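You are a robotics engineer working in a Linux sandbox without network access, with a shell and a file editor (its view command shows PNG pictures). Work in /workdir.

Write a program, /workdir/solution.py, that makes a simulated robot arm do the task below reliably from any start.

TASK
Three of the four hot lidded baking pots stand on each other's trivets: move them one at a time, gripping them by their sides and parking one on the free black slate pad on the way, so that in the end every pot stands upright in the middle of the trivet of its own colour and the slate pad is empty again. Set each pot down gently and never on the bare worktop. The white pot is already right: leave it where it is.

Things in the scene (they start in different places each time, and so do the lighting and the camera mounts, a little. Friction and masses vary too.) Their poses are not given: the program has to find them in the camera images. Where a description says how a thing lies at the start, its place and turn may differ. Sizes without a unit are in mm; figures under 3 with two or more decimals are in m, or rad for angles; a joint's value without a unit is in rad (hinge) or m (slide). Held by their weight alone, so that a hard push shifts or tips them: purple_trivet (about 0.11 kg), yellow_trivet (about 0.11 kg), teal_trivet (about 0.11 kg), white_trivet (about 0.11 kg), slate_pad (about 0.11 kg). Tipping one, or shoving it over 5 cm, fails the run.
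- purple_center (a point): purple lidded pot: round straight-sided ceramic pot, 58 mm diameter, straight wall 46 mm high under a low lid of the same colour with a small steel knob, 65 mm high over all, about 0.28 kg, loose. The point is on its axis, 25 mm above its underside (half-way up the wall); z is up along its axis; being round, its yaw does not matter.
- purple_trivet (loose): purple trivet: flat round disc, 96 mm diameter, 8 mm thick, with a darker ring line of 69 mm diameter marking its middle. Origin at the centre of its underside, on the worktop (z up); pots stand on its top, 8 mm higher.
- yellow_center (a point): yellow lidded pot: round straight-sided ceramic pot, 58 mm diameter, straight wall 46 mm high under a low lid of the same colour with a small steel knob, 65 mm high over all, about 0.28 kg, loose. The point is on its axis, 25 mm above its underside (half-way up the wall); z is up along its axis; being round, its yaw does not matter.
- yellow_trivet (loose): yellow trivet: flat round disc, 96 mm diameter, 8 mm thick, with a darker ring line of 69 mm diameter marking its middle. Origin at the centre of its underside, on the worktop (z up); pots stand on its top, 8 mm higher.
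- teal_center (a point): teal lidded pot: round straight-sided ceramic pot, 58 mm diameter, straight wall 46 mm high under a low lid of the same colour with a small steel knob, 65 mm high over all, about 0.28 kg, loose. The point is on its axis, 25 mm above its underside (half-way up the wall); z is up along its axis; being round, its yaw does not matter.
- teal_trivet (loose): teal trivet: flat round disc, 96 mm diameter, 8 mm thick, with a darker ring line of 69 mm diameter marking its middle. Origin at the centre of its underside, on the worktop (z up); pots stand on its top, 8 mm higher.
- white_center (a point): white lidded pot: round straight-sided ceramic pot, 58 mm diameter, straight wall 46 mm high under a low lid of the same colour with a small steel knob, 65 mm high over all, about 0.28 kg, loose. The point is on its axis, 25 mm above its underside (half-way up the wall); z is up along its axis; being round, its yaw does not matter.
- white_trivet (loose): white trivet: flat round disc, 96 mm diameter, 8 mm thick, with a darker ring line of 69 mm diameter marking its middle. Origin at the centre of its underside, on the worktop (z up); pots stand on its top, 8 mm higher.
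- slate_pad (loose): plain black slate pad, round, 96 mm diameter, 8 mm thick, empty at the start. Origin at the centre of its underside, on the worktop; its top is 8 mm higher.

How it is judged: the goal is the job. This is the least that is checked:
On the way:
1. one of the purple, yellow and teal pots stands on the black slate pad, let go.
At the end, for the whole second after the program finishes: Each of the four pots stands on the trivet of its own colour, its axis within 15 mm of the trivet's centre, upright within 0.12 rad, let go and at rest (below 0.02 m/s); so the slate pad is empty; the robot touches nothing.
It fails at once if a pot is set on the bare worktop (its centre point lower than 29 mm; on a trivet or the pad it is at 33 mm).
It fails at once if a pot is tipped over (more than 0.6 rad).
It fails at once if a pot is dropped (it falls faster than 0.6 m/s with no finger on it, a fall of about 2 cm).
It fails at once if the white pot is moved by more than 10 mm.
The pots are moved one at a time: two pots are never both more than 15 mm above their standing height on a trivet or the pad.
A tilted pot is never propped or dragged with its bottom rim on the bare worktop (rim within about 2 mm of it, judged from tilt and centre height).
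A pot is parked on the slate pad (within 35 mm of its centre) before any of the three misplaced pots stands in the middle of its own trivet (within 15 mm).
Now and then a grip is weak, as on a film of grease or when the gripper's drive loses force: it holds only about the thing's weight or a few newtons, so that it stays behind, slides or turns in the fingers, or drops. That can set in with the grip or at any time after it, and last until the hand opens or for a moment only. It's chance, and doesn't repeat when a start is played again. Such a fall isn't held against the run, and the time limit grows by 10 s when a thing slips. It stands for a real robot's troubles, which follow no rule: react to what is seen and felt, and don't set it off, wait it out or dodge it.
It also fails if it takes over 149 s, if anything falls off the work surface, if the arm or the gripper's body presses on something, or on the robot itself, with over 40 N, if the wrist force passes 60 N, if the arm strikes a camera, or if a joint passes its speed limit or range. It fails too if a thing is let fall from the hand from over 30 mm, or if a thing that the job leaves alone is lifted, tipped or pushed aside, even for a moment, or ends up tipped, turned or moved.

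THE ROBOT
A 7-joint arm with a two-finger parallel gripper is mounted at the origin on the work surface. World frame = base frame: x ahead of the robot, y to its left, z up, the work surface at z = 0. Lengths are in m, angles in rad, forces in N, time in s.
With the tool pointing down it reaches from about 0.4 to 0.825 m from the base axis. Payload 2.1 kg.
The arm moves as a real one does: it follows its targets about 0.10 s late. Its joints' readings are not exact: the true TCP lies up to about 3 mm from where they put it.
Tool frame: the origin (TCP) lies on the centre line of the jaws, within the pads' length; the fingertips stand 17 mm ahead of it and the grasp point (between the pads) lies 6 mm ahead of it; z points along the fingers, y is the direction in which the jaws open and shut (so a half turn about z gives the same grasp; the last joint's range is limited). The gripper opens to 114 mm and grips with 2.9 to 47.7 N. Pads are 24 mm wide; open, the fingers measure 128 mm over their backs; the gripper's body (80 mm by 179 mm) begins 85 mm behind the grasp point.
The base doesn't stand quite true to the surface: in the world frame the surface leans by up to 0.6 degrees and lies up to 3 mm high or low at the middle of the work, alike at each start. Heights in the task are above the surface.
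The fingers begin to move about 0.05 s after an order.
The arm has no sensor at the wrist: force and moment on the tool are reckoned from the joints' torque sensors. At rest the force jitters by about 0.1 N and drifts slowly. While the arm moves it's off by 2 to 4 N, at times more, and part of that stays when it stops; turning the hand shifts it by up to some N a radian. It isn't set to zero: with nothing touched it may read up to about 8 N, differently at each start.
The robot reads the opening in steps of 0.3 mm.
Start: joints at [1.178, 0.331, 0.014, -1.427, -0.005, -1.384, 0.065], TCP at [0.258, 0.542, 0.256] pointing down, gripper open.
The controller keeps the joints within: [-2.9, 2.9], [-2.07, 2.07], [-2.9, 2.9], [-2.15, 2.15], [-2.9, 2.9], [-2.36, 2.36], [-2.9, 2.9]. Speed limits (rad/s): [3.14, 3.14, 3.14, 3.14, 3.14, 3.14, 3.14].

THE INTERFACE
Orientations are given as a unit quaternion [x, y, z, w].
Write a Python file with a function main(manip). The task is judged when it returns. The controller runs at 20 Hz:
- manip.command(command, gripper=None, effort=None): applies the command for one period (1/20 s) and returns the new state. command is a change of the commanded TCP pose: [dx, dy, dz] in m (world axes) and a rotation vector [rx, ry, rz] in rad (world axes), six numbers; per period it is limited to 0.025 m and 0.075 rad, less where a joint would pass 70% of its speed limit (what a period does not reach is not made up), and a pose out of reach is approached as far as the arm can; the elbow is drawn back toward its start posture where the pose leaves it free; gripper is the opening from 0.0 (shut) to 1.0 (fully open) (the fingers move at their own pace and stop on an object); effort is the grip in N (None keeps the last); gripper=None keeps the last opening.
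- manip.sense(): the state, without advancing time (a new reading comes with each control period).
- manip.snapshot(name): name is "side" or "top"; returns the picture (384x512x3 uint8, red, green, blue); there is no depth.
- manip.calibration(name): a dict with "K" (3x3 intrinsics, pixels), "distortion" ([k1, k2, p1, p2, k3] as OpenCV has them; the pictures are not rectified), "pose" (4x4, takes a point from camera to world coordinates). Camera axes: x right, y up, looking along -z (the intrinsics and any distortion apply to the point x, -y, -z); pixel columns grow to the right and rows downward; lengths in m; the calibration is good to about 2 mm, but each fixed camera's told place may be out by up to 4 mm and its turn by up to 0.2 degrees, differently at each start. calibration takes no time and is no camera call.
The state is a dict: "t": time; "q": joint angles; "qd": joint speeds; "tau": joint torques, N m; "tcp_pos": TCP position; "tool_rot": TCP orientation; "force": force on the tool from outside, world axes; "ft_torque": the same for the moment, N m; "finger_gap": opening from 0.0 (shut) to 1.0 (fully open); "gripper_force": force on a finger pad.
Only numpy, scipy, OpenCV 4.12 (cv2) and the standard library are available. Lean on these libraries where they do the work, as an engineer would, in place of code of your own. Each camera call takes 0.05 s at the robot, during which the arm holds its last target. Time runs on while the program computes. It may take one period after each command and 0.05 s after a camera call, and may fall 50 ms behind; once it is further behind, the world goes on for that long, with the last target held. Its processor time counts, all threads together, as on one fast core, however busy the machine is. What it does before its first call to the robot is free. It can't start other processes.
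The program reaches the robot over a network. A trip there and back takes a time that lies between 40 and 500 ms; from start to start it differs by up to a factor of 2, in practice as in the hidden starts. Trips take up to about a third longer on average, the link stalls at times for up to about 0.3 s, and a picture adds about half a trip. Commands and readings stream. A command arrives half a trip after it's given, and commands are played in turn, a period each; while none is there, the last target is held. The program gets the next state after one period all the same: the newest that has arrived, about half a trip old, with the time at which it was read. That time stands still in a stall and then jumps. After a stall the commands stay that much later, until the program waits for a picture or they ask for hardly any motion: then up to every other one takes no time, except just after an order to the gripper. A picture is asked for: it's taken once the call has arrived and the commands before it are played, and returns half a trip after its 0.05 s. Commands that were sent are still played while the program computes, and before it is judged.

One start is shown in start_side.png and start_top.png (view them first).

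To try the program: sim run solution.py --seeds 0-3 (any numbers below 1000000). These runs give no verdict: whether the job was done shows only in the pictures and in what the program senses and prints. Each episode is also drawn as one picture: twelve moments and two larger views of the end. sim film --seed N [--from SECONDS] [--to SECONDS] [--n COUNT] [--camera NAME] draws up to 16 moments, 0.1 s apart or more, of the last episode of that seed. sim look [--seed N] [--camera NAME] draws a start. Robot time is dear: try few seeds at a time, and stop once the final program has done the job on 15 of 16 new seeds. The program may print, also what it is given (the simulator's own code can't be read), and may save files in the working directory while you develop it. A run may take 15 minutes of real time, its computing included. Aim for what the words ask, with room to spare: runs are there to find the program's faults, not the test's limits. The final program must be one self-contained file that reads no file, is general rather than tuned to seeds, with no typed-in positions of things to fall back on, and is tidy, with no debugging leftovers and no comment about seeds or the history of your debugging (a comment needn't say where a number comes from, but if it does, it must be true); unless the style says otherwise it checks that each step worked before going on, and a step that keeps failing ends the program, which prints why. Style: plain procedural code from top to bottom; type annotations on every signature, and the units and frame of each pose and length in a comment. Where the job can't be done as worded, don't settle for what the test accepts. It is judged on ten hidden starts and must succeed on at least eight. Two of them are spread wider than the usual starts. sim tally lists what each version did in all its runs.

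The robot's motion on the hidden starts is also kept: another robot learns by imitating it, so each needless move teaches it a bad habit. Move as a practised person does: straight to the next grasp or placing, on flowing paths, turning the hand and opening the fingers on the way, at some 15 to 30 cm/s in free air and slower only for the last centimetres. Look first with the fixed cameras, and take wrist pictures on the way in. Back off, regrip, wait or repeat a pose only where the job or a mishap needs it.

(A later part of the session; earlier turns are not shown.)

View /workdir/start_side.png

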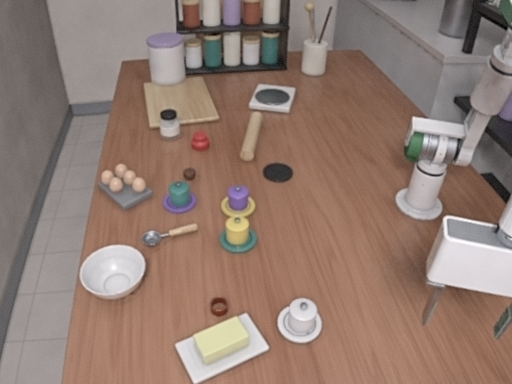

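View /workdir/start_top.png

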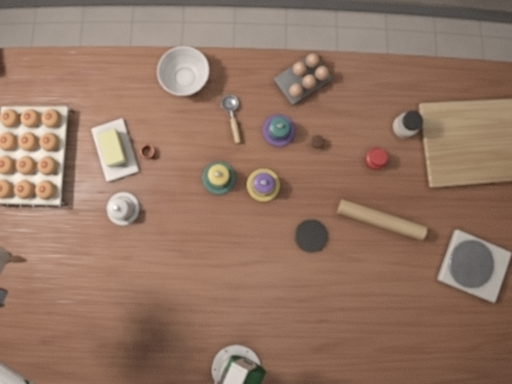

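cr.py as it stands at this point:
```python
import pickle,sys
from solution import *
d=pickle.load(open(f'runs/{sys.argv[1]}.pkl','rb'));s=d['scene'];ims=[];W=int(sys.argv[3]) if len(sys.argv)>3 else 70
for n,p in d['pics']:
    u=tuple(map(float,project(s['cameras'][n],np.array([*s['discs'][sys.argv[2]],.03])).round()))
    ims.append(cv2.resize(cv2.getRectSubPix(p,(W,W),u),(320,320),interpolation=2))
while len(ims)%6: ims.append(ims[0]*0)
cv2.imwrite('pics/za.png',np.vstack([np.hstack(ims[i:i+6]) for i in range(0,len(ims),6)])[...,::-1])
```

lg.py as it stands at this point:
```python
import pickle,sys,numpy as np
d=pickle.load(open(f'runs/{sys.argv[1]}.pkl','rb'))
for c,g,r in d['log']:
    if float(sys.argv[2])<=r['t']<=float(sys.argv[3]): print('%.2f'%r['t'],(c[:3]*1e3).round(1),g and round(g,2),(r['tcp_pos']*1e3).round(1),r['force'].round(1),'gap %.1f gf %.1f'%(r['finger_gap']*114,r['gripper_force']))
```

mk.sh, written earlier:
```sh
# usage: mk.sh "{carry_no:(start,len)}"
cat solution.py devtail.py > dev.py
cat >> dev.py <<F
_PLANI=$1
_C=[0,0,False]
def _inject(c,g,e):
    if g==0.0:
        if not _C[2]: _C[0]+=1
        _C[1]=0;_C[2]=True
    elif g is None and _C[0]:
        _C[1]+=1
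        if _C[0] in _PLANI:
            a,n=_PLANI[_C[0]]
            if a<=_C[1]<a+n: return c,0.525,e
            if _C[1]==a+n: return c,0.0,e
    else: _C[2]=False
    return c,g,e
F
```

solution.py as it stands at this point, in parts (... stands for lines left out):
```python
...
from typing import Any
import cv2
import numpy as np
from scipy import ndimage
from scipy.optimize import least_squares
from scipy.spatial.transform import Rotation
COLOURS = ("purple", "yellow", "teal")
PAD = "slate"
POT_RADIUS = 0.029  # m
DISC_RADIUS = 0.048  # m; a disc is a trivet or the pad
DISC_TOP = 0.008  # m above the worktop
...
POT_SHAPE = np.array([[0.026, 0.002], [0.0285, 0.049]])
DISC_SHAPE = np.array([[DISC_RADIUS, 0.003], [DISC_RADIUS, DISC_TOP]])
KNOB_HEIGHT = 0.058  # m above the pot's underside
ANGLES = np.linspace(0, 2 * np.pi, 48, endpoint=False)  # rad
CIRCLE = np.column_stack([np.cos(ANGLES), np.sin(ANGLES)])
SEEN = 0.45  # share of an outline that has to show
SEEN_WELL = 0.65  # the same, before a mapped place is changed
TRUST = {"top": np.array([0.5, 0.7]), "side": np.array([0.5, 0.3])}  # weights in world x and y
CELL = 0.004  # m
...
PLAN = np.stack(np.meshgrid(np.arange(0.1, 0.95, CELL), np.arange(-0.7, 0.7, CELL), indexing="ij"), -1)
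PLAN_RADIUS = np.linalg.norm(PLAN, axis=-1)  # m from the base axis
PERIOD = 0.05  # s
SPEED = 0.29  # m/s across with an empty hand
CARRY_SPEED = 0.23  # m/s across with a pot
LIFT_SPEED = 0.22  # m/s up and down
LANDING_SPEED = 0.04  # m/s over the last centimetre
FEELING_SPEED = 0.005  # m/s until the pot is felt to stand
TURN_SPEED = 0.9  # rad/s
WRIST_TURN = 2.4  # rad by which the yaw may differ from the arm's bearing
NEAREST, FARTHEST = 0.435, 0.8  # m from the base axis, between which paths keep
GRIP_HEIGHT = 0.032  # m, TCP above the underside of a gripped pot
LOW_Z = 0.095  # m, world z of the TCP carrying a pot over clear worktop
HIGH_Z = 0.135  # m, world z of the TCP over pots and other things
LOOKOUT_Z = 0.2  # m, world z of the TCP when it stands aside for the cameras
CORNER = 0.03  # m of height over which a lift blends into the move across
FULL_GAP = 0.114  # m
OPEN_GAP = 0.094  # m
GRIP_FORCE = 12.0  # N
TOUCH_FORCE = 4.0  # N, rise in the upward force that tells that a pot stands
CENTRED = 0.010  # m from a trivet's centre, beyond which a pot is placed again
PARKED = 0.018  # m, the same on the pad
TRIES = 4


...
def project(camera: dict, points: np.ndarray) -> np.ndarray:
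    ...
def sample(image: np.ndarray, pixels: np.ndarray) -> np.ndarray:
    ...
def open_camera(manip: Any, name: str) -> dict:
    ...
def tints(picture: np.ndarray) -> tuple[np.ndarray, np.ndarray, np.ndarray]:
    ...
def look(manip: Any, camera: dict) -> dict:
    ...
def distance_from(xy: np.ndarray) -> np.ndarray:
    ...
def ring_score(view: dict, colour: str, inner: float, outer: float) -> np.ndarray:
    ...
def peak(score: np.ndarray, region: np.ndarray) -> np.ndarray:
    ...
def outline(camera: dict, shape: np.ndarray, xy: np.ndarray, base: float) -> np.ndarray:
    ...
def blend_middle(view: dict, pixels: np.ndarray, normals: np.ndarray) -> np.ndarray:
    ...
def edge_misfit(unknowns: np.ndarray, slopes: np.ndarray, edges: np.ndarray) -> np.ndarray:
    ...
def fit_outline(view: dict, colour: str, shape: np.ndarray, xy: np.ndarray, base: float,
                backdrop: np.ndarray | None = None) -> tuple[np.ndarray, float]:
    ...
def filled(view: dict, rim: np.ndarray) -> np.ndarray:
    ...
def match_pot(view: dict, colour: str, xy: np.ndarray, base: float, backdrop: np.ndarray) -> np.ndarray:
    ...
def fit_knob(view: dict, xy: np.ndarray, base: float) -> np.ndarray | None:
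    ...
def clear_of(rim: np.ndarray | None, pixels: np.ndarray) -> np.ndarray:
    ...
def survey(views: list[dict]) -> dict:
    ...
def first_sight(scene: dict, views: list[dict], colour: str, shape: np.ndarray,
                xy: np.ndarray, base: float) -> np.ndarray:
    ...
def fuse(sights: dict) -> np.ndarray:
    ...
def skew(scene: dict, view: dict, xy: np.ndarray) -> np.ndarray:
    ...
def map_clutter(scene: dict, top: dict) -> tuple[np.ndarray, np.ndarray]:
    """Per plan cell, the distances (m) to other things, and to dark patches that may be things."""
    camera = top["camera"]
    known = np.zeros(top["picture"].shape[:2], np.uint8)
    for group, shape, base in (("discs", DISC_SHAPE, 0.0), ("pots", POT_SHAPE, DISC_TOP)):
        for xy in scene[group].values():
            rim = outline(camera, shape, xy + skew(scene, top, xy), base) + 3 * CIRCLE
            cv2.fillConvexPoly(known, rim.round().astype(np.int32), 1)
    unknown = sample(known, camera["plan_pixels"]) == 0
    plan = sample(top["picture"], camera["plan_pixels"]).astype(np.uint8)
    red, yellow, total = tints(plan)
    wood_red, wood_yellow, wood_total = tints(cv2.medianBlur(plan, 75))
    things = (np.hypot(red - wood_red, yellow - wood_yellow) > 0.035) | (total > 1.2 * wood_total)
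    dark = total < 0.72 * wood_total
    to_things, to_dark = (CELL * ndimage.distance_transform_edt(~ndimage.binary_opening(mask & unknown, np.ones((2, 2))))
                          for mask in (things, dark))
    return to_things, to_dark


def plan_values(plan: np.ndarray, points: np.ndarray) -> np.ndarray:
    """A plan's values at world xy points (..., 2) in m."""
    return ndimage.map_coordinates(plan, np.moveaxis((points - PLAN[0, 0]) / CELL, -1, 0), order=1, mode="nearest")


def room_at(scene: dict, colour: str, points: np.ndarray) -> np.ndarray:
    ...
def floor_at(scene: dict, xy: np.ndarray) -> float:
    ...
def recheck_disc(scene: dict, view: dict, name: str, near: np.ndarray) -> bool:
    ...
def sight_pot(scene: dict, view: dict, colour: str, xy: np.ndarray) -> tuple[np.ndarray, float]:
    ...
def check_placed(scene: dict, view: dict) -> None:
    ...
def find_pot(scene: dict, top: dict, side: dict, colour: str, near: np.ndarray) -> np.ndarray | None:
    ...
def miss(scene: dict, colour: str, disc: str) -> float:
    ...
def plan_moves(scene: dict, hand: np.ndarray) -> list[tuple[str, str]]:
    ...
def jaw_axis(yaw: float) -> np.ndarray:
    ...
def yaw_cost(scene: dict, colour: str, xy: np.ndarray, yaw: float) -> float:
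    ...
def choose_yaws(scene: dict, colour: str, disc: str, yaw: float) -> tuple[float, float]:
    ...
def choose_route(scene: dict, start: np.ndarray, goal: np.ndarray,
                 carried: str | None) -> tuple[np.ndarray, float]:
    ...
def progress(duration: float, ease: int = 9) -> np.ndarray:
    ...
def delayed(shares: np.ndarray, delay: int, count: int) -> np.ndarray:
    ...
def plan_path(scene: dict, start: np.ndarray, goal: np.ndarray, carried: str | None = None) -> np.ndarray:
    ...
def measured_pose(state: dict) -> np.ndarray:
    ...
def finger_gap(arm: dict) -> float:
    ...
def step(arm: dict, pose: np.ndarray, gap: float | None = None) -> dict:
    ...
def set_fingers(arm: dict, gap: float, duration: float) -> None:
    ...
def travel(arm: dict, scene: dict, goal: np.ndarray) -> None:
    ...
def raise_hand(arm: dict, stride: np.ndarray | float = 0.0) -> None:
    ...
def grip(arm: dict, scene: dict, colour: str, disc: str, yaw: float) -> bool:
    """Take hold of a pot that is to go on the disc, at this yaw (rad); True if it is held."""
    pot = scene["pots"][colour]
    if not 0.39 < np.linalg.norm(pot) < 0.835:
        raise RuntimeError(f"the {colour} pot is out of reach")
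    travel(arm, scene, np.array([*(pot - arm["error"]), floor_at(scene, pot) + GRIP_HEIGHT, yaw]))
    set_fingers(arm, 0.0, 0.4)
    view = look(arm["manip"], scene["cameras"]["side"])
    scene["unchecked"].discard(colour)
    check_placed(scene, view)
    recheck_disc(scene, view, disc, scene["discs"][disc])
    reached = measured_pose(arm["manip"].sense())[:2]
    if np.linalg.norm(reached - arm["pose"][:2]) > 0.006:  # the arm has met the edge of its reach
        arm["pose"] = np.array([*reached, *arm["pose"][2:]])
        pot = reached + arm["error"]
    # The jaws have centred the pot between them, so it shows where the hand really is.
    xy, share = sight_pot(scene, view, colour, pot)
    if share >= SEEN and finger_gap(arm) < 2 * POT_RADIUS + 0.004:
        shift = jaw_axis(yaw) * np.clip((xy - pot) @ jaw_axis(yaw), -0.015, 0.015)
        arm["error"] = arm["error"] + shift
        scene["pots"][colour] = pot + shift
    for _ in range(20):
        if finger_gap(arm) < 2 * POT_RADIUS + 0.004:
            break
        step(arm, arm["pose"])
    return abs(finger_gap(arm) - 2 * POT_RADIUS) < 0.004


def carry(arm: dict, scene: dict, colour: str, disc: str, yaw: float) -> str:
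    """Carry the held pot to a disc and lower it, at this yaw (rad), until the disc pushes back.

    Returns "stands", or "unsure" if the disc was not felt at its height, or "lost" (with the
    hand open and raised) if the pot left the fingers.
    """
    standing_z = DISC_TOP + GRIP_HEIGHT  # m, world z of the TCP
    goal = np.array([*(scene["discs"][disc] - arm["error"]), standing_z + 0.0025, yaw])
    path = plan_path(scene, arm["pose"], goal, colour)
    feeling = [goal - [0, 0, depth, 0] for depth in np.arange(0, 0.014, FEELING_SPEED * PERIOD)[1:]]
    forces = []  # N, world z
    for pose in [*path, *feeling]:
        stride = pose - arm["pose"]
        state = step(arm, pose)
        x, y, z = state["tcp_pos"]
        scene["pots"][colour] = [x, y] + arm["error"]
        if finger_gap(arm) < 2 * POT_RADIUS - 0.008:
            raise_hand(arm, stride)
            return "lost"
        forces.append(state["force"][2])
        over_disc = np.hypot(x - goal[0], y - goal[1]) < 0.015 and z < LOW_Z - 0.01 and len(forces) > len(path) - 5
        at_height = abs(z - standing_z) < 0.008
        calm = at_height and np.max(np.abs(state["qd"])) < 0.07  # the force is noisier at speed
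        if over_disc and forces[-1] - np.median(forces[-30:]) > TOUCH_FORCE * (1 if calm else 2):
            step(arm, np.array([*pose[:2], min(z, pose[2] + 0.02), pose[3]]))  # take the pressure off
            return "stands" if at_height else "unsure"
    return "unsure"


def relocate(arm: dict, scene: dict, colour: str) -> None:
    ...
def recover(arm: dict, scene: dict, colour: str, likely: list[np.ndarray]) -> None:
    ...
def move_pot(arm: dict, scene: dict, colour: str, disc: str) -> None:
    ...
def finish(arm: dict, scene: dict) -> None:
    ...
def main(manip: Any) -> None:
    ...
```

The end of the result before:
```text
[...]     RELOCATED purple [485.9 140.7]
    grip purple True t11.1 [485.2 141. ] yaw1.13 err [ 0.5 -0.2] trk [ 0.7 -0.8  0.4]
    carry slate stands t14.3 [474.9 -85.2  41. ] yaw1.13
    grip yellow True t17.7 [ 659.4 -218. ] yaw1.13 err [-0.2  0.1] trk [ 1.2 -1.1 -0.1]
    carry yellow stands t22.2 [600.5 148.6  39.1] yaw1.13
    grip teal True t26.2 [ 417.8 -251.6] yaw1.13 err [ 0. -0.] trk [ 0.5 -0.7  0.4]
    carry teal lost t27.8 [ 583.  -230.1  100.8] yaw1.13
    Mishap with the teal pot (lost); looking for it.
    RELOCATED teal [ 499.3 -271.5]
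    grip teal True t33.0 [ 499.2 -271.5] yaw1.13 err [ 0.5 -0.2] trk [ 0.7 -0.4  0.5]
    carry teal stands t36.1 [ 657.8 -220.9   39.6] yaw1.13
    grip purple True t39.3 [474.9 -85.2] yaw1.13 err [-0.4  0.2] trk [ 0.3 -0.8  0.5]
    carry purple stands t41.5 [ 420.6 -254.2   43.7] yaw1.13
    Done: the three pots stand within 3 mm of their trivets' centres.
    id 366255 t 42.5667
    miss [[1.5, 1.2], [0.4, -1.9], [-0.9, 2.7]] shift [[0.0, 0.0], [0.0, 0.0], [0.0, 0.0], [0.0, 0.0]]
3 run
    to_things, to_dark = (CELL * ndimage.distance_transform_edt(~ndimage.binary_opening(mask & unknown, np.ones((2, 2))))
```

```bash
cd /workdir; python3 cr.py 377914 teal 80; python3 lg.py 377914 32.0 32.7;python3 lg.py 377914 36.4 36.7; python3 lg.py 377914 25.8 27; sim film --seed 5 --from 25.7 --to 27.3 --n 12 --camera side
```

View /workdir/pics/za.png

```text
32.00 [0. 0. 0.] None [ 407.4 -167.5   36.1] [ 0.5 -2.1  1.3] gap 62.9 gf 11.4
32.07 [0. 0. 0.] None [ 407.4 -167.5   36.1] [ 0.3 -2.1  2. ] gap 62.9 gf 11.4
32.12 [0. 0. 0.] None [ 407.4 -167.5   36.1] [ 0.4 -2.1  2.1] gap 62.9 gf 11.4
32.17 [0. 0. 0.] None [ 407.4 -167.5   36.1] [-0.  -2.5  2.9] gap 62.9 gf 11.4
32.22 [0. 0. 0.] None [ 407.4 -167.5   36.1] [ 0.3 -2.2  3.3] gap 62.9 gf 11.4
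32.24 [0. 0. 0.] None [ 407.4 -167.5   36.1] [ 0.2 -2.1  3.3] gap 62.9 gf 11.4
32.29 [0. 0. 0.] None [ 407.4 -167.5   36.1] [ 0.1 -2.3  3.5] gap 62.9 gf 11.4
32.37 [0. 0. 0.] None [ 407.4 -167.5   36.1] [-0.  -2.2  3.8] gap 62.9 gf 11.4
32.42 [0. 0. 0.] None [ 407.4 -167.5   36.1] [-0.1 -2.5  4.3] gap 62.9 gf 11.4
32.47 [0. 0. 0.] None [ 407.4 -167.5   36. ] [-0.3 -2.2  4.7] gap 62.9 gf 11.4
32.52 [0. 0. 0.] None [ 407.4 -167.5   36. ] [-0.2 -2.2  5.1] gap 62.9 gf 11.4
32.54 [0. 0. 0.] 0.82 [ 407.4 -167.5   36. ] [-0.  -2.3  5.1] gap 62.9 gf 11.4
32.62 [0. 0. 0.] 0.82 [ 407.4 -167.5   36. ] [-0.1 -2.2  5.2] gap 62.9 gf 11.4
32.65 [0. 0. 0.] 0.82 [ 407.3 -167.5   36. ] [-0.1 -2.2  5.2] gap 62.9 gf 11.4
36.45 [0. 0. 0.] None [ 404.  -166.4   35.3] [ 2.5 -1.4 -0.8] gap 62.3 gf 11.4
36.49 [0. 0. 0.] 0.82 [ 403.9 -166.4   35.3] [ 2.7 -1.3 -0.9] gap 62.3 gf 11.4
36.54 [0. 0. 0.] 0.82 [ 403.9 -166.4   35.3] [ 2.7 -1.6 -0.9] gap 62.3 gf 11.4
36.57 [0. 0. 0.] 0.82 [ 403.9 -166.4   35.3] [ 2.6 -1.4 -1. ] gap 62.3 gf 11.4
36.62 [0.  0.  0.8] 0.82 [ 403.9 -166.4   35.3] [ 2.6 -1.4 -0.9] gap 62.3 gf 11.4
36.67 [0.  0.  3.3] 0.82 [ 403.9 -166.4   35.3] [ 2.7 -1.6 -0.6] gap 63.2 gf 0.1
25.82 [3.7 7.8 1. ] 0.53 [ 446.9 -217.    73.4] [ 2.6 -2.8 -3.2] gap 58.0 gf 12.0
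25.86 [4.3 9.1 0.2] 0.53 [ 447.2 -216.5   77.9] [ 1.1 -2.2 -3.8] gap 58.0 gf 12.0
25.93 [ 4.7  9.8 -0. ] 0.53 [ 447.9 -213.6   85.7] [ 1.3 -3.3 -3.9] gap 58.0 gf 12.0
25.97 [4.8 9.9 0. ] 0.53 [ 449.2 -210.4   89.4] [ 1.8 -3.9 -4.6] gap 58.0 gf 12.0
26.01 [4.8 9.9 0. ] 0.53 [ 451.5 -205.8   92.1] [ 1.3 -4.6 -2.6] gap 59.2 gf 0.0
26.07 [4.8 9.9 0. ] 0.0 [ 457.3 -197.5   94.3] [-1.  -4.3  0.4] gap 59.7 gf 0.0
26.09 [4.8 9.9 0. ] None [ 460.  -193.1   94.6] [ 0.1 -4.6 -0. ] gap 59.7 gf 0.0
26.18 [4.8 9.9 0. ] None [ 469.4 -176.2   94.9] [ 1.3 -4.1  1. ] gap 59.7 gf 0.0
26.23 [4.8 9.9 0. ] None [ 474.1 -166.1   95.3] [ 1.1 -3.3 -1.8] gap 59.7 gf 0.0
26.25 [4.7 9.8 0. ] None [ 476.5 -161.2   95.5] [ 0.3 -3.9 -0.3] gap 58.9 gf 0.0
26.31 [ 4.3  9.1 -0.2] None [ 482.1 -149.7   96.4] [-1.  -4.4  0.2] gap 53.4 gf 0.0
26.37 [ 3.7  7.8 -0.9] None [ 487.8 -138.1   96.8] [ 2.1 -2.   0.1] gap 46.2 gf 0.0
26.42 [2.5 5.2 0.9] 0.82 [ 492.6 -128.1   97. ] [ 1.8 -4.  -2.1] gap 39.6 gf 0.0
26.48 [1.7 3.5 3.4] 0.82 [ 498.1 -116.5   97.1] [-0.5 -3.  -0.1] gap 31.9 gf 0.0
26.51 [1.1 2.3 6.9] 0.82 [ 501.2 -110.    97.1] [ 1.1 -3.3  1.2] gap 27.3 gf 0.0
26.56 [0.7 1.5 9.4] 0.82 [ 505.7 -100.6   96.8] [ 2.1 -3.9 -1.2] gap 20.7 gf 0.0
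26.62 [0.5 1.  9.4] 0.82 [510.1 -90.4  96.6] [ 0.3 -2.  -2. ] gap 21.2 gf 0.0
26.67 [0.3 0.7 6.9] 0.82 [511.7 -86.1  97.6] [ 1.5 -3.4 -0.9] gap 25.6 gf 0.0
26.73 [0.2 0.5 3.4] 0.82 [513.2 -82.3 101.1] [ 0.5 -3.2 -1.4] gap 33.0 gf 0.0
26.77 [0.1 0.3 0.9] 0.82 [513.5 -80.4 107.1] [-0.1 -1.4 -2.5] gap 39.6 gf 0.0
picture: /workdir/pics/part_0_5.png
```

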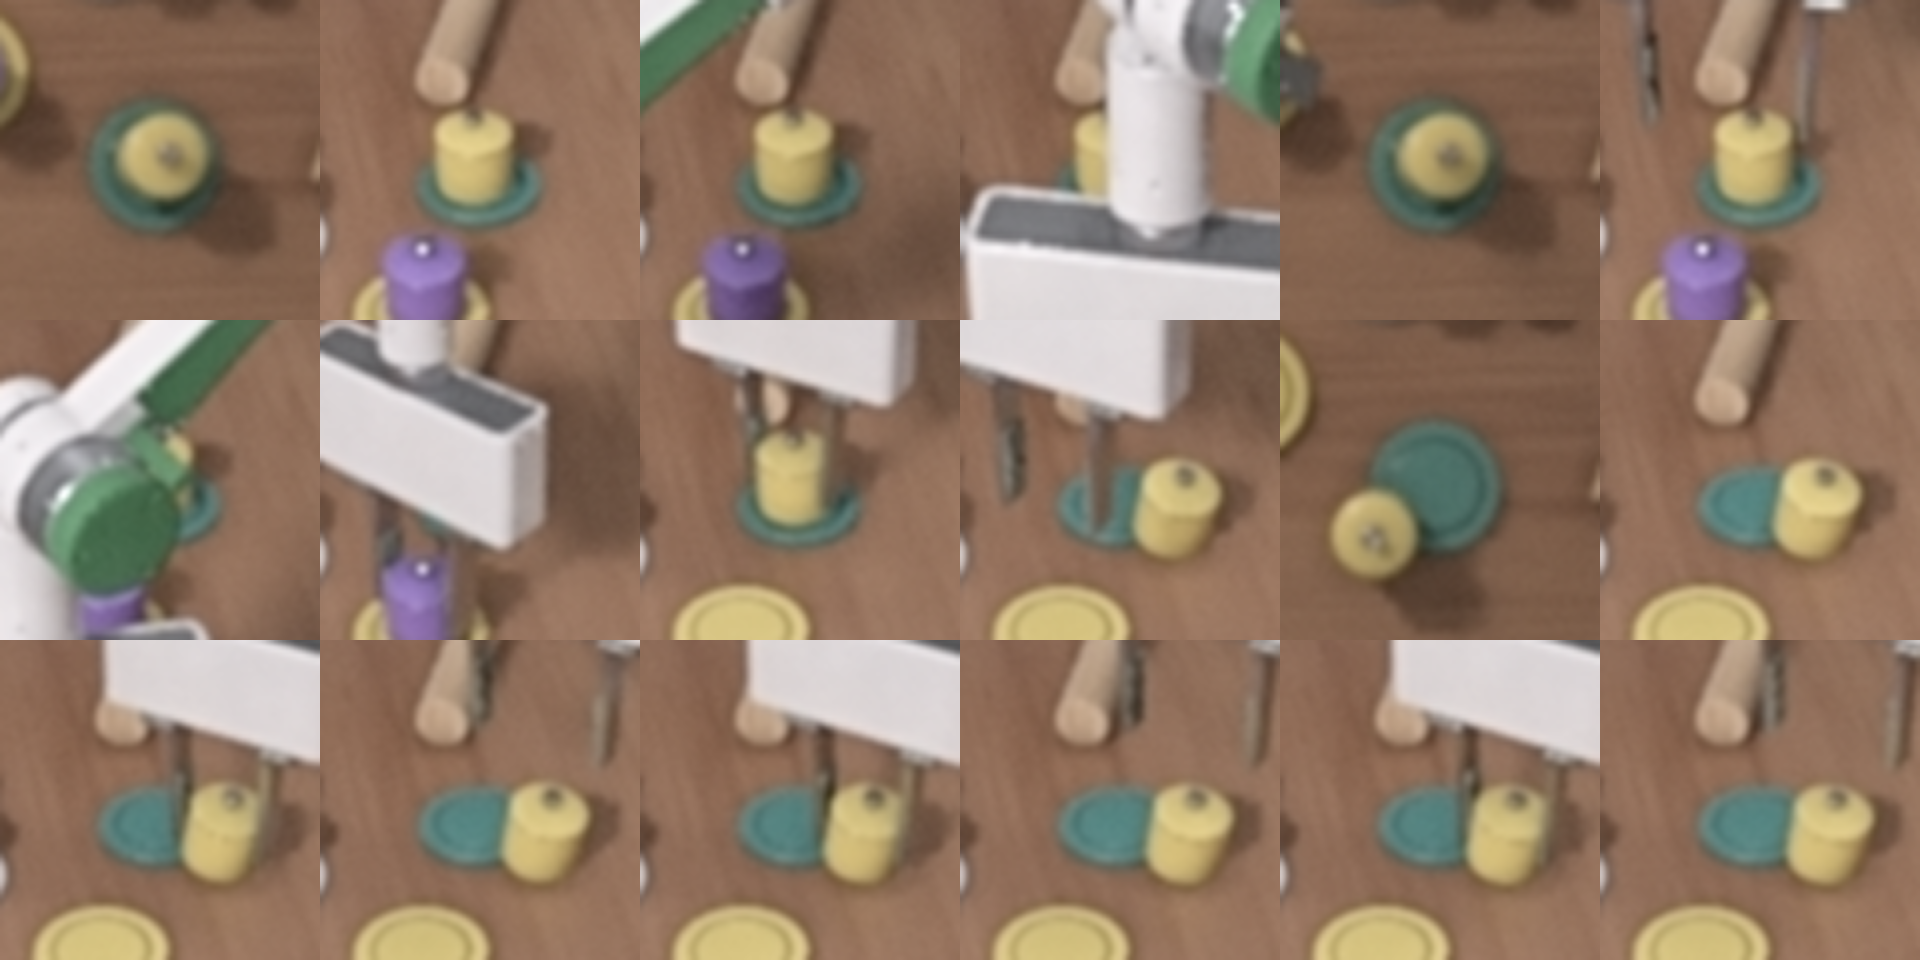

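```bash
cd /workdir; python3 - <<'E'
s=open('solution.py').read()
def rep(a,b,new):
    global s
    i=s.index(a);j=s.index(b,i);s=s[:i]+new+s[j:]
rep("    for _ in range(20):","def carry(",'''    for _ in range(20):  # the fingers may still be closing
        if finger_gap(arm) < 2 * POT_RADIUS + 0.002 or arm["manip"].sense()["gripper_force"] > GRIP_FORCE / 2:
            break
        step(arm, arm["pose"])
    return HELD_GAPS[0] < finger_gap(arm) < HELD_GAPS[1]


''')
s=s.replace("share >= SEEN and finger_gap(arm) < 2 * POT_RADIUS + 0.004","share >= SEEN and abs(finger_gap(arm) - 2 * POT_RADIUS) < 0.002")
s=s.replace("finger_gap(arm) < 2 * POT_RADIUS - 0.008","finger_gap(arm) < HELD_GAPS[0]")
s=s.replace("GRIP_FORCE = 12","HELD_GAPS = (0.05, 0.07)  # m, with a pot between the fingers; a tilted one is wider\nGRIP_FORCE = 12")
rep("    to_things, to_dark = (","def plan_values",'''    things, dark = (ndimage.binary_opening(mask & unknown, np.ones((2, 2))) for mask in (things, dark))
    return CELL * ndimage.distance_transform_edt(~things), CELL * ndimage.distance_transform_edt(~dark)


''')
open('solution.py','w').write(s)
E
sh mk.sh "{3:(12,5),5:(16,5)}"; sim run dev.py --seeds 5 | grep -vE 'sight|drawn'; sed -n '1,58p;/- planning/,$p' solution.py
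```

```text
seed 5: ran (44.48 s, 0.15 s of it while the program computed)
  peaks (forces smoothed over 0.04 s; joint_speed as a share of its limit): {'wrist_N': 9.61, 'joint_speed': 0.27}
  printed:
    grip teal True t4.4 [689.7 193.5] yaw1.22 err [ 1.4 -0.5] trk [-0.5 -2.3 -0.2]
    carry slate stands t7.3 [513.9 225.9  40.5] yaw1.22
    grip purple True t10.8 [511.  -75.8] yaw0.69 err [ 2.3 -1.6] trk [ 1.1 -1.1 -0.3]
    carry purple stands t14.7 [689.8 194.3  38.2] yaw0.43
    grip yellow True t18.8 [ 447.4 -217.8] yaw0.87 err [ 1.  -0.5] trk [ 2.3 -1.4  0.6]
    carry yellow lost t20.3 [512.7 -81.9 103.7] yaw0.87
    Mishap with the yellow pot (lost); looking for it.
    RELOCATED yellow [ 473.6 -215.9]
    grip yellow True t25.0 [ 472.5 -215.3] yaw0.87 err [0.4 0. ] trk [ 1.1 -1.1  0.6]
    carry yellow stands t27.7 [515.9 -80.5  40. ] yaw0.87
    grip teal True t31.3 [514.9 225.4] yaw0.87 err [ 2.3 -1.6] trk [-0.5 -1.   0.2]
    carry teal lost t32.9 [477.8  80.6 137.1] yaw0.87
    Mishap with the teal pot (lost); looking for it.
    RELOCATED teal [489.3 243. ]
    grip teal True t37.9 [487.1 244.6] yaw0.87 err [ 2.3 -1.6] trk [ 0.3 -0.6  0.6]
    carry teal stands t42.0 [ 444.5 -219.6   42. ] yaw0.87
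    Done: the three pots stand within 8 mm of their trivets' centres.
    id 377914 t 43.125
    miss [[-0.5, 0.1], [-2.0, -0.7], [6.9, 3.7]] shift [[0.0, 0.0], [0.0, 0.0], [0.0, 0.0], [0.0, 0.0]]
1 run
"""Put three misplaced pots on the trivets of their own colours, by way of the slate pad.

Both fixed cameras map the worktop first. A side picture at each grip then shows where the
hand really is and whether the pots set down so far stand right. Pots are set down by feel.

Lengths are in m, angles in rad, forces in N and times in s. Positions are in the world
(base) frame unless a comment says pixels. A pose is the TCP's [x, y, z, yaw] with the tool
pointing down; yaw is the heading of the tool's x axis, and the jaws close across it.
"""
from typing import Any

import cv2
import numpy as np
from scipy import ndimage
from scipy.optimize import least_squares
from scipy.spatial.transform import Rotation

COLOURS = ("purple", "yellow", "teal")
PAD = "slate"

POT_RADIUS = 0.029  # m
DISC_RADIUS = 0.048  # m; a disc is a trivet or the pad
DISC_TOP = 0.008  # m above the worktop
# The coloured outlines as rings of (radius, height above the underside), m.
POT_SHAPE = np.array([[0.026, 0.002], [0.0285, 0.049]])
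DISC_SHAPE = np.array([[DISC_RADIUS, 0.003], [DISC_RADIUS, DISC_TOP]])
KNOB_HEIGHT = 0.058  # m above the pot's underside
ANGLES = np.linspace(0, 2 * np.pi, 48, endpoint=False)  # rad
CIRCLE = np.column_stack([np.cos(ANGLES), np.sin(ANGLES)])
SEEN = 0.45  # share of an outline that has to show
SEEN_WELL = 0.65  # the same, before a mapped place is changed
TRUST = {"top": np.array([0.5, 0.7]), "side": np.array([0.5, 0.3])}  # weights in world x and y

CELL = 0.004  # m
# Plan of the worktop: PLAN[i, j] is the world xy of a cell, m.
PLAN = np.stack(np.meshgrid(np.arange(0.1, 0.95, CELL), np.arange(-0.7, 0.7, CELL), indexing="ij"), -1)
PLAN_RADIUS = np.linalg.norm(PLAN, axis=-1)  # m from the base axis

PERIOD = 0.05  # s
SPEED = 0.29  # m/s across with an empty hand
CARRY_SPEED = 0.23  # m/s across with a pot
LIFT_SPEED = 0.22  # m/s up and down
LANDING_SPEED = 0.04  # m/s over the last centimetre
FEELING_SPEED = 0.005  # m/s until the pot is felt to stand
TURN_SPEED = 0.9  # rad/s
WRIST_TURN = 2.4  # rad by which the yaw may differ from the arm's bearing
NEAREST, FARTHEST = 0.435, 0.8  # m from the base axis, between which paths keep
GRIP_HEIGHT = 0.032  # m, TCP above the underside of a gripped pot
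LOW_Z = 0.095  # m, world z of the TCP carrying a pot over clear worktop
HIGH_Z = 0.135  # m, world z of the TCP over pots and other things
LOOKOUT_Z = 0.2  # m, world z of the TCP when it stands aside for the cameras
CORNER = 0.03  # m of height over which a lift blends into the move across
FULL_GAP = 0.114  # m
OPEN_GAP = 0.094  # m
HELD_GAPS = (0.05, 0.07)  # m, with a pot between the fingers; a tilted one is wider
GRIP_FORCE = 12.0  # N
TOUCH_FORCE = 4.0  # N, rise in the upward force that tells that a pot stands
CENTRED = 0.010  # m from a trivet's centre, beyond which a pot is placed again
# ---------------------------------------------------------------- planning

def plan_moves(scene: dict, hand: np.ndarray) -> list[tuple[str, str]]:
    """The four (pot, disc) moves with the shortest way from the hand at world xy (m)."""
    guest = {min(COLOURS, key=lambda disc: miss(scene, colour, disc)): colour for colour in COLOURS}
    if len(guest) < len(COLOURS):
        raise RuntimeError("the pots do not stand on each other's trivets")
    host = {colour: disc for disc, colour in guest.items()}
    plans = []
    for first in COLOURS:
        second = host[first]
        third = host[second]
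        moves = [(first, PAD), (second, second), (third, third), (first, first)]
        stops = [scene["discs"][name] for name in (second, PAD, third, second, first, third, PAD, first)]
        plans.append((np.linalg.norm(np.diff([hand, *stops], axis=0), axis=1).sum(), moves))
    return min(plans)[1]


def jaw_axis(yaw: float) -> np.ndarray:
    """The world xy direction in which the jaws close at this yaw (rad)."""
    return np.array([np.sin(yaw), -np.cos(yaw)])


def yaw_cost(scene: dict, colour: str, xy: np.ndarray, yaw: float) -> float:
    """How awkward it is to have the open fingers at this yaw (rad) round a pot at world xy (m)."""
    if abs(yaw - np.arctan2(xy[1], xy[0])) > WRIST_TURN:
        return np.inf
    jaw, across = jaw_axis(yaw), jaw_axis(yaw + np.pi / 2)
    corners = np.array([xy + side * (OPEN_GAP / 2 + 0.007) * jaw + edge * across
                        for side in (-1, 1) for edge in (-0.012, 0.0, 0.012)])
    crowded = max(0.0, 1 - room_at(scene, colour, corners).min() / 0.025)
    doubtful = max(0.0, 1 - plan_values(scene["to_dark"], corners).min() / 0.012)
    return 4 * crowded ** 2 + 0.6 * doubtful ** 2


def choose_yaws(scene: dict, colour: str, disc: str, yaw: float) -> tuple[float, float]:
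    """Yaws (rad) to grip and to set down at: room for the fingers, little turning, pot in view."""
    pot = scene["pots"][colour]
    to_camera = np.asarray(scene["cameras"]["side"]["pose"])[:2, 3] - pot
    yaws = yaw + np.radians(np.arange(-100, 101, 5))
    grip = np.array([yaw_cost(scene, colour, pot, option) for option in yaws])
    grip += 0.2 * abs(yaws - yaw) + 0.5 * np.sin(yaws - np.arctan2(to_camera[1], to_camera[0])) ** 4
    place = np.array([yaw_cost(scene, colour, scene["discs"][disc], option) for option in yaws])
    cost = grip[:, None] + place + 0.6 * abs(yaws[:, None] - yaws)
    first, second = np.unravel_index(cost.argmin(), cost.shape)
    return float(yaws[first]), float(yaws[second])


def choose_route(scene: dict, start: np.ndarray, goal: np.ndarray,
                 carried: str | None) -> tuple[np.ndarray, float]:
    """World xy points (m) from start to goal, and the TCP's world z (m) along them.

    The line bows only to stay within reach, or to take a carried pot past things, not over them.
    """
    along = np.linspace(0, 1, 60)[:, None]
    chord = goal - start
    ends = np.linalg.norm([start, goal], axis=1)
    nearest, farthest = min(NEAREST, *ends) - 0.001, max(FARTHEST, *ends) + 0.001
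    routes, costs = [], []
    for bow in np.linspace(-0.24, 0.24, 25):
        points = start + along * chord + 4 * along * (1 - along) * bow * np.array([-chord[1], chord[0]])
        room = room_at(scene, carried, points) - POT_RADIUS if carried else np.full(len(points), np.inf)
        height = LOW_Z if carried and room.min() > 0.028 else HIGH_Z
        length = np.linalg.norm(np.diff(points, axis=0), axis=1).sum()
        radii = np.linalg.norm(points, axis=1)
        overreach = max(0.0, nearest - radii.min(), radii.max() - farthest)
        routes.append((points, height))
        costs.append(length * (1 + 0.5 * np.mean(room < 0.005)) + height / 2 + 100 * overreach)
    return routes[int(np.argmin(costs))]


def progress(duration: float, ease: int = 9) -> np.ndarray:
    """Share of a move done after each period: duration (s) at full speed, eased in and out."""
    speeds = np.convolve(np.ones(max(1, int(np.ceil(duration / PERIOD)))), np.hanning(ease + 2)[1:-1])
    return np.cumsum(speeds) / speeds.sum()


def delayed(shares: np.ndarray, delay: int, count: int) -> np.ndarray:
    """A move's progress over count periods when it begins after delay periods."""
    return np.pad(shares, (delay, count - delay - len(shares)), constant_values=(0, 1))


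def plan_path(scene: dict, start: np.ndarray, goal: np.ndarray, carried: str | None = None) -> np.ndarray:
    """One pose (world, m and rad) per period from start to goal: up, across and down in one flow."""
    points, height = choose_route(scene, start[:2], goal[:2], carried)
    marks = np.append(0, np.cumsum(np.linalg.norm(np.diff(points, axis=0), axis=1)))  # m along the route
    if marks[-1] < 0.03 and carried:
        height = goal[2] + 0.015
    rise, fall = max(height - start[2], 0.0), max(height - goal[2], 0.0)  # m
    last = min(fall, 0.01)  # m
    up = progress(rise / LIFT_SPEED)
    speed = CARRY_SPEED if carried else SPEED
    across = progress(max(marks[-1] / speed, abs(goal[3] - start[3]) / TURN_SPEED))
    down = progress((fall - last) / LIFT_SPEED)
    land = progress(last / LANDING_SPEED, ease=3)

    across_at = int(np.sum(rise * (1 - up) > CORNER)) if rise > CORNER else 4 * (rise > 0.005)
    down_at = across_at + max(len(across) - int(np.sum((fall - last) * down < CORNER)), 4)
    land_at = down_at + len(down) - 5
    count = max(len(up), across_at + len(across), down_at + len(down), land_at + len(land))
    share = delayed(across, across_at, count)
    x, y = (np.interp(share * marks[-1], marks, column) for column in points.T)
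    z = (start[2] + rise * delayed(up, 0, count) + (goal[2] + fall - start[2] - rise) * share
         - (fall - last) * delayed(down, down_at, count) - last * delayed(land, land_at, count))
    return np.column_stack([x, y, z, start[3] + (goal[3] - start[3]) * share])


# ---------------------------------------------------------------- the arm

def measured_pose(state: dict) -> np.ndarray:
    """The pose (world, m and rad) that the arm reports."""
    heading = Rotation.from_quat(state["tool_rot"]).apply([1, 0, 0])
    return np.append(state["tcp_pos"], np.arctan2(heading[1], heading[0]))


def finger_gap(arm: dict) -> float:
    """The newest reading of the gap between the fingers, m."""
    return arm["manip"].sense()["finger_gap"] * FULL_GAP


def step(arm: dict, pose: np.ndarray, gap: float | None = None) -> dict:
    """Command a pose (world, m and rad), and a finger gap (m) if given, for one period."""
    dx, dy, dz, turn = pose - arm["pose"]
    arm["pose"] = pose.copy()
    opening = None if gap is None else gap / FULL_GAP
    return arm["manip"].command([dx, dy, dz, 0.0, 0.0, turn], gripper=opening, effort=GRIP_FORCE)


def set_fingers(arm: dict, gap: float, duration: float) -> None:
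    """Order a finger gap (m) and hold still for duration (s) while the fingers move."""
    for _ in range(round(duration / PERIOD)):
        step(arm, arm["pose"], gap)


def travel(arm: dict, scene: dict, goal: np.ndarray) -> None:
    """Move the empty hand to a pose (world, m and rad), opening it on the way."""
    for pose in plan_path(scene, arm["pose"], goal):
        step(arm, pose, OPEN_GAP)


def raise_hand(arm: dict, stride: np.ndarray | float = 0.0) -> None:
    """Lift the open hand clear of the pots, braking from a pose change per period (m and rad)."""
    start, rise = arm["pose"], max(HIGH_Z - arm["pose"][2], 0.0)
    if rise > 0.005 or np.any(stride):
        for count, share in enumerate(progress(rise / LIFT_SPEED, ease=5), start=1):
            run_out = 2 * (1 - (2 / 3) ** count) * stride * np.array([1, 1, 0, 1])
            step(arm, start + run_out + [0, 0, rise * share, 0], OPEN_GAP)


def grip(arm: dict, scene: dict, colour: str, disc: str, yaw: float) -> bool:
    """Take hold of a pot that is to go on the disc, at this yaw (rad); True if it is held."""
    pot = scene["pots"][colour]
    if not 0.39 < np.linalg.norm(pot) < 0.835:
        raise RuntimeError(f"the {colour} pot is out of reach")
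    travel(arm, scene, np.array([*(pot - arm["error"]), floor_at(scene, pot) + GRIP_HEIGHT, yaw]))
    set_fingers(arm, 0.0, 0.4)
    view = look(arm["manip"], scene["cameras"]["side"])
    scene["unchecked"].discard(colour)
    check_placed(scene, view)
    recheck_disc(scene, view, disc, scene["discs"][disc])
    reached = measured_pose(arm["manip"].sense())[:2]
    if np.linalg.norm(reached - arm["pose"][:2]) > 0.006:  # the arm has met the edge of its reach
        arm["pose"] = np.array([*reached, *arm["pose"][2:]])
        pot = reached + arm["error"]
    # The jaws have centred the pot between them, so it shows where the hand really is.
    xy, share = sight_pot(scene, view, colour, pot)
    if share >= SEEN and abs(finger_gap(arm) - 2 * POT_RADIUS) < 0.002:
        shift = jaw_axis(yaw) * np.clip((xy - pot) @ jaw_axis(yaw), -0.015, 0.015)
        arm["error"] = arm["error"] + shift
        scene["pots"][colour] = pot + shift
    for _ in range(20):  # the fingers may still be closing
        if finger_gap(arm) < 2 * POT_RADIUS + 0.002 or arm["manip"].sense()["gripper_force"] > GRIP_FORCE / 2:
            break
        step(arm, arm["pose"])
    return HELD_GAPS[0] < finger_gap(arm) < HELD_GAPS[1]


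def carry(arm: dict, scene: dict, colour: str, disc: str, yaw: float) -> str:
    """Carry the held pot to a disc and lower it, at this yaw (rad), until the disc pushes back.

    Returns "stands", or "unsure" if the disc was not felt at its height, or "lost" (with the
    hand open and raised) if the pot left the fingers.
    """
    standing_z = DISC_TOP + GRIP_HEIGHT  # m, world z of the TCP
    goal = np.array([*(scene["discs"][disc] - arm["error"]), standing_z + 0.0025, yaw])
    path = plan_path(scene, arm["pose"], goal, colour)
    feeling = [goal - [0, 0, depth, 0] for depth in np.arange(0, 0.014, FEELING_SPEED * PERIOD)[1:]]
    forces = []  # N, world z
    for pose in [*path, *feeling]:
        stride = pose - arm["pose"]
        state = step(arm, pose)
        x, y, z = state["tcp_pos"]
        scene["pots"][colour] = [x, y] + arm["error"]
        if finger_gap(arm) < HELD_GAPS[0]:
            raise_hand(arm, stride)
            return "lost"
        forces.append(state["force"][2])
        over_disc = np.hypot(x - goal[0], y - goal[1]) < 0.015 and z < LOW_Z - 0.01 and len(forces) > len(path) - 5
        at_height = abs(z - standing_z) < 0.008
        calm = at_height and np.max(np.abs(state["qd"])) < 0.07  # the force is noisier at speed
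        if over_disc and forces[-1] - np.median(forces[-30:]) > TOUCH_FORCE * (1 if calm else 2):
            step(arm, np.array([*pose[:2], min(z, pose[2] + 0.02), pose[3]]))  # take the pressure off
            return "stands" if at_height else "unsure"
    return "unsure"


def relocate(arm: dict, scene: dict, colour: str) -> None:
    """Stand aside so that both cameras see where a pot was last known, and find it there."""
    near = scene["pots"][colour]
    bearing = np.arctan2(near[1], near[0]) - 0.5  # rad, away from the side camera
    yaw = np.clip(arm["pose"][3], bearing - WRIST_TURN, bearing + WRIST_TURN)
    aside = np.array([0.5 * np.cos(bearing), 0.5 * np.sin(bearing), LOOKOUT_Z, yaw])
    for lookout in (aside, arm["home"]):
        travel(arm, scene, lookout)
        top, side = (look(arm["manip"], scene["cameras"][name]) for name in ("top", "side"))
        for disc, place in scene["discs"].items():  # a falling pot may have knocked one aside
            if not recheck_disc(scene, top, disc, place):
                recheck_disc(scene, top, disc, peak(ring_score(top, disc, 0.0, 0.046), distance_from(place) < 0.06))
        xy = find_pot(scene, top, side, colour, near)
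        if xy is not None:
            scene["pots"][colour] = xy
            return
    raise RuntimeError(f"the {colour} pot is not to be seen standing upright")


def recover(arm: dict, scene: dict, colour: str, likely: list[np.ndarray]) -> None:
    """Find a pot after a mishap: at one of the likely places (world xy, m), or else by a search."""
    raise_hand(arm)
    view = look(arm["manip"], scene["cameras"]["side"])
    for place in likely:
        xy, share = sight_pot(scene, view, colour, place)
        if share >= SEEN_WELL and np.linalg.norm(xy - place) < 0.008:
            scene["pots"][colour] = xy
            return
    relocate(arm, scene, colour)


def move_pot(arm: dict, scene: dict, colour: str, disc: str) -> None:
    """Stand a pot in the middle of a disc and let go, fetching it again if it slips."""
    for _ in range(TRIES):
        grip_yaw, place_yaw = choose_yaws(scene, colour, disc, arm["pose"][3])
        held = grip(arm, scene, colour, disc, grip_yaw)
        source = scene["pots"][colour]
        outcome = carry(arm, scene, colour, disc, place_yaw) if held else "missed"
        if outcome != "lost":
            set_fingers(arm, OPEN_GAP, 0.15)
        if outcome == "stands":
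            if disc == colour:
                scene["unchecked"].add(colour)
            return
        print(f"Mishap with the {colour} pot ({outcome}); looking for it.")
        recover(arm, scene, colour, [source, scene["discs"][disc]])
        if miss(scene, colour, disc) < (PARKED if disc == PAD else CENTRED):
            return
    raise RuntimeError(f"the {colour} pot could not be moved in {TRIES} tries")


def finish(arm: dict, scene: dict) -> None:
    """Lift the hand clear and take a last look; centre any pot that both cameras show to be off."""
    for _ in range(TRIES):
        raise_hand(arm)
        if scene["unchecked"]:
            check_placed(scene, look(arm["manip"], scene["cameras"]["side"]))
        worst, colour = max((miss(scene, colour, colour), colour) for colour in COLOURS)
        if worst < CENTRED:
            print(f"Done: the three pots stand within {1000 * worst:.0f} mm of their trivets' centres.")
            for hidden in sorted(scene["unchecked"]):
                print(f"The {hidden} pot was felt to stand there, but no picture showed it clearly.")
            return
        relocate(arm, scene, colour)
        if miss(scene, colour, colour) >= CENTRED:
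            move_pot(arm, scene, colour, colour)
    raise RuntimeError("the pots keep ending up off centre")


def main(manip: Any) -> None:
    """Look, move the pots in turn and check the result."""
    cameras = [open_camera(manip, name) for name in ("top", "side")]
    manip.command([0, 0, -0.0005, 0, 0, 0])  # the arm settles on its commanded pose while the pictures are taken
    views = [look(manip, camera) for camera in cameras]
    try:
        scene = survey(views)
        home = measured_pose(manip.sense())
        arm = {
            "manip": manip,
            "home": home,  # start pose, world, m and rad
            "pose": home,  # commanded pose, world, m and rad
            "error": np.zeros(2),  # where the cameras see the hand less where it is sent, world xy, m
        }
        for colour, disc in plan_moves(scene, home[:2]):
            move_pot(arm, scene, colour, disc)
        finish(arm, scene)
    except RuntimeError as reason:
        print(f"Stopped: {reason}.")
```

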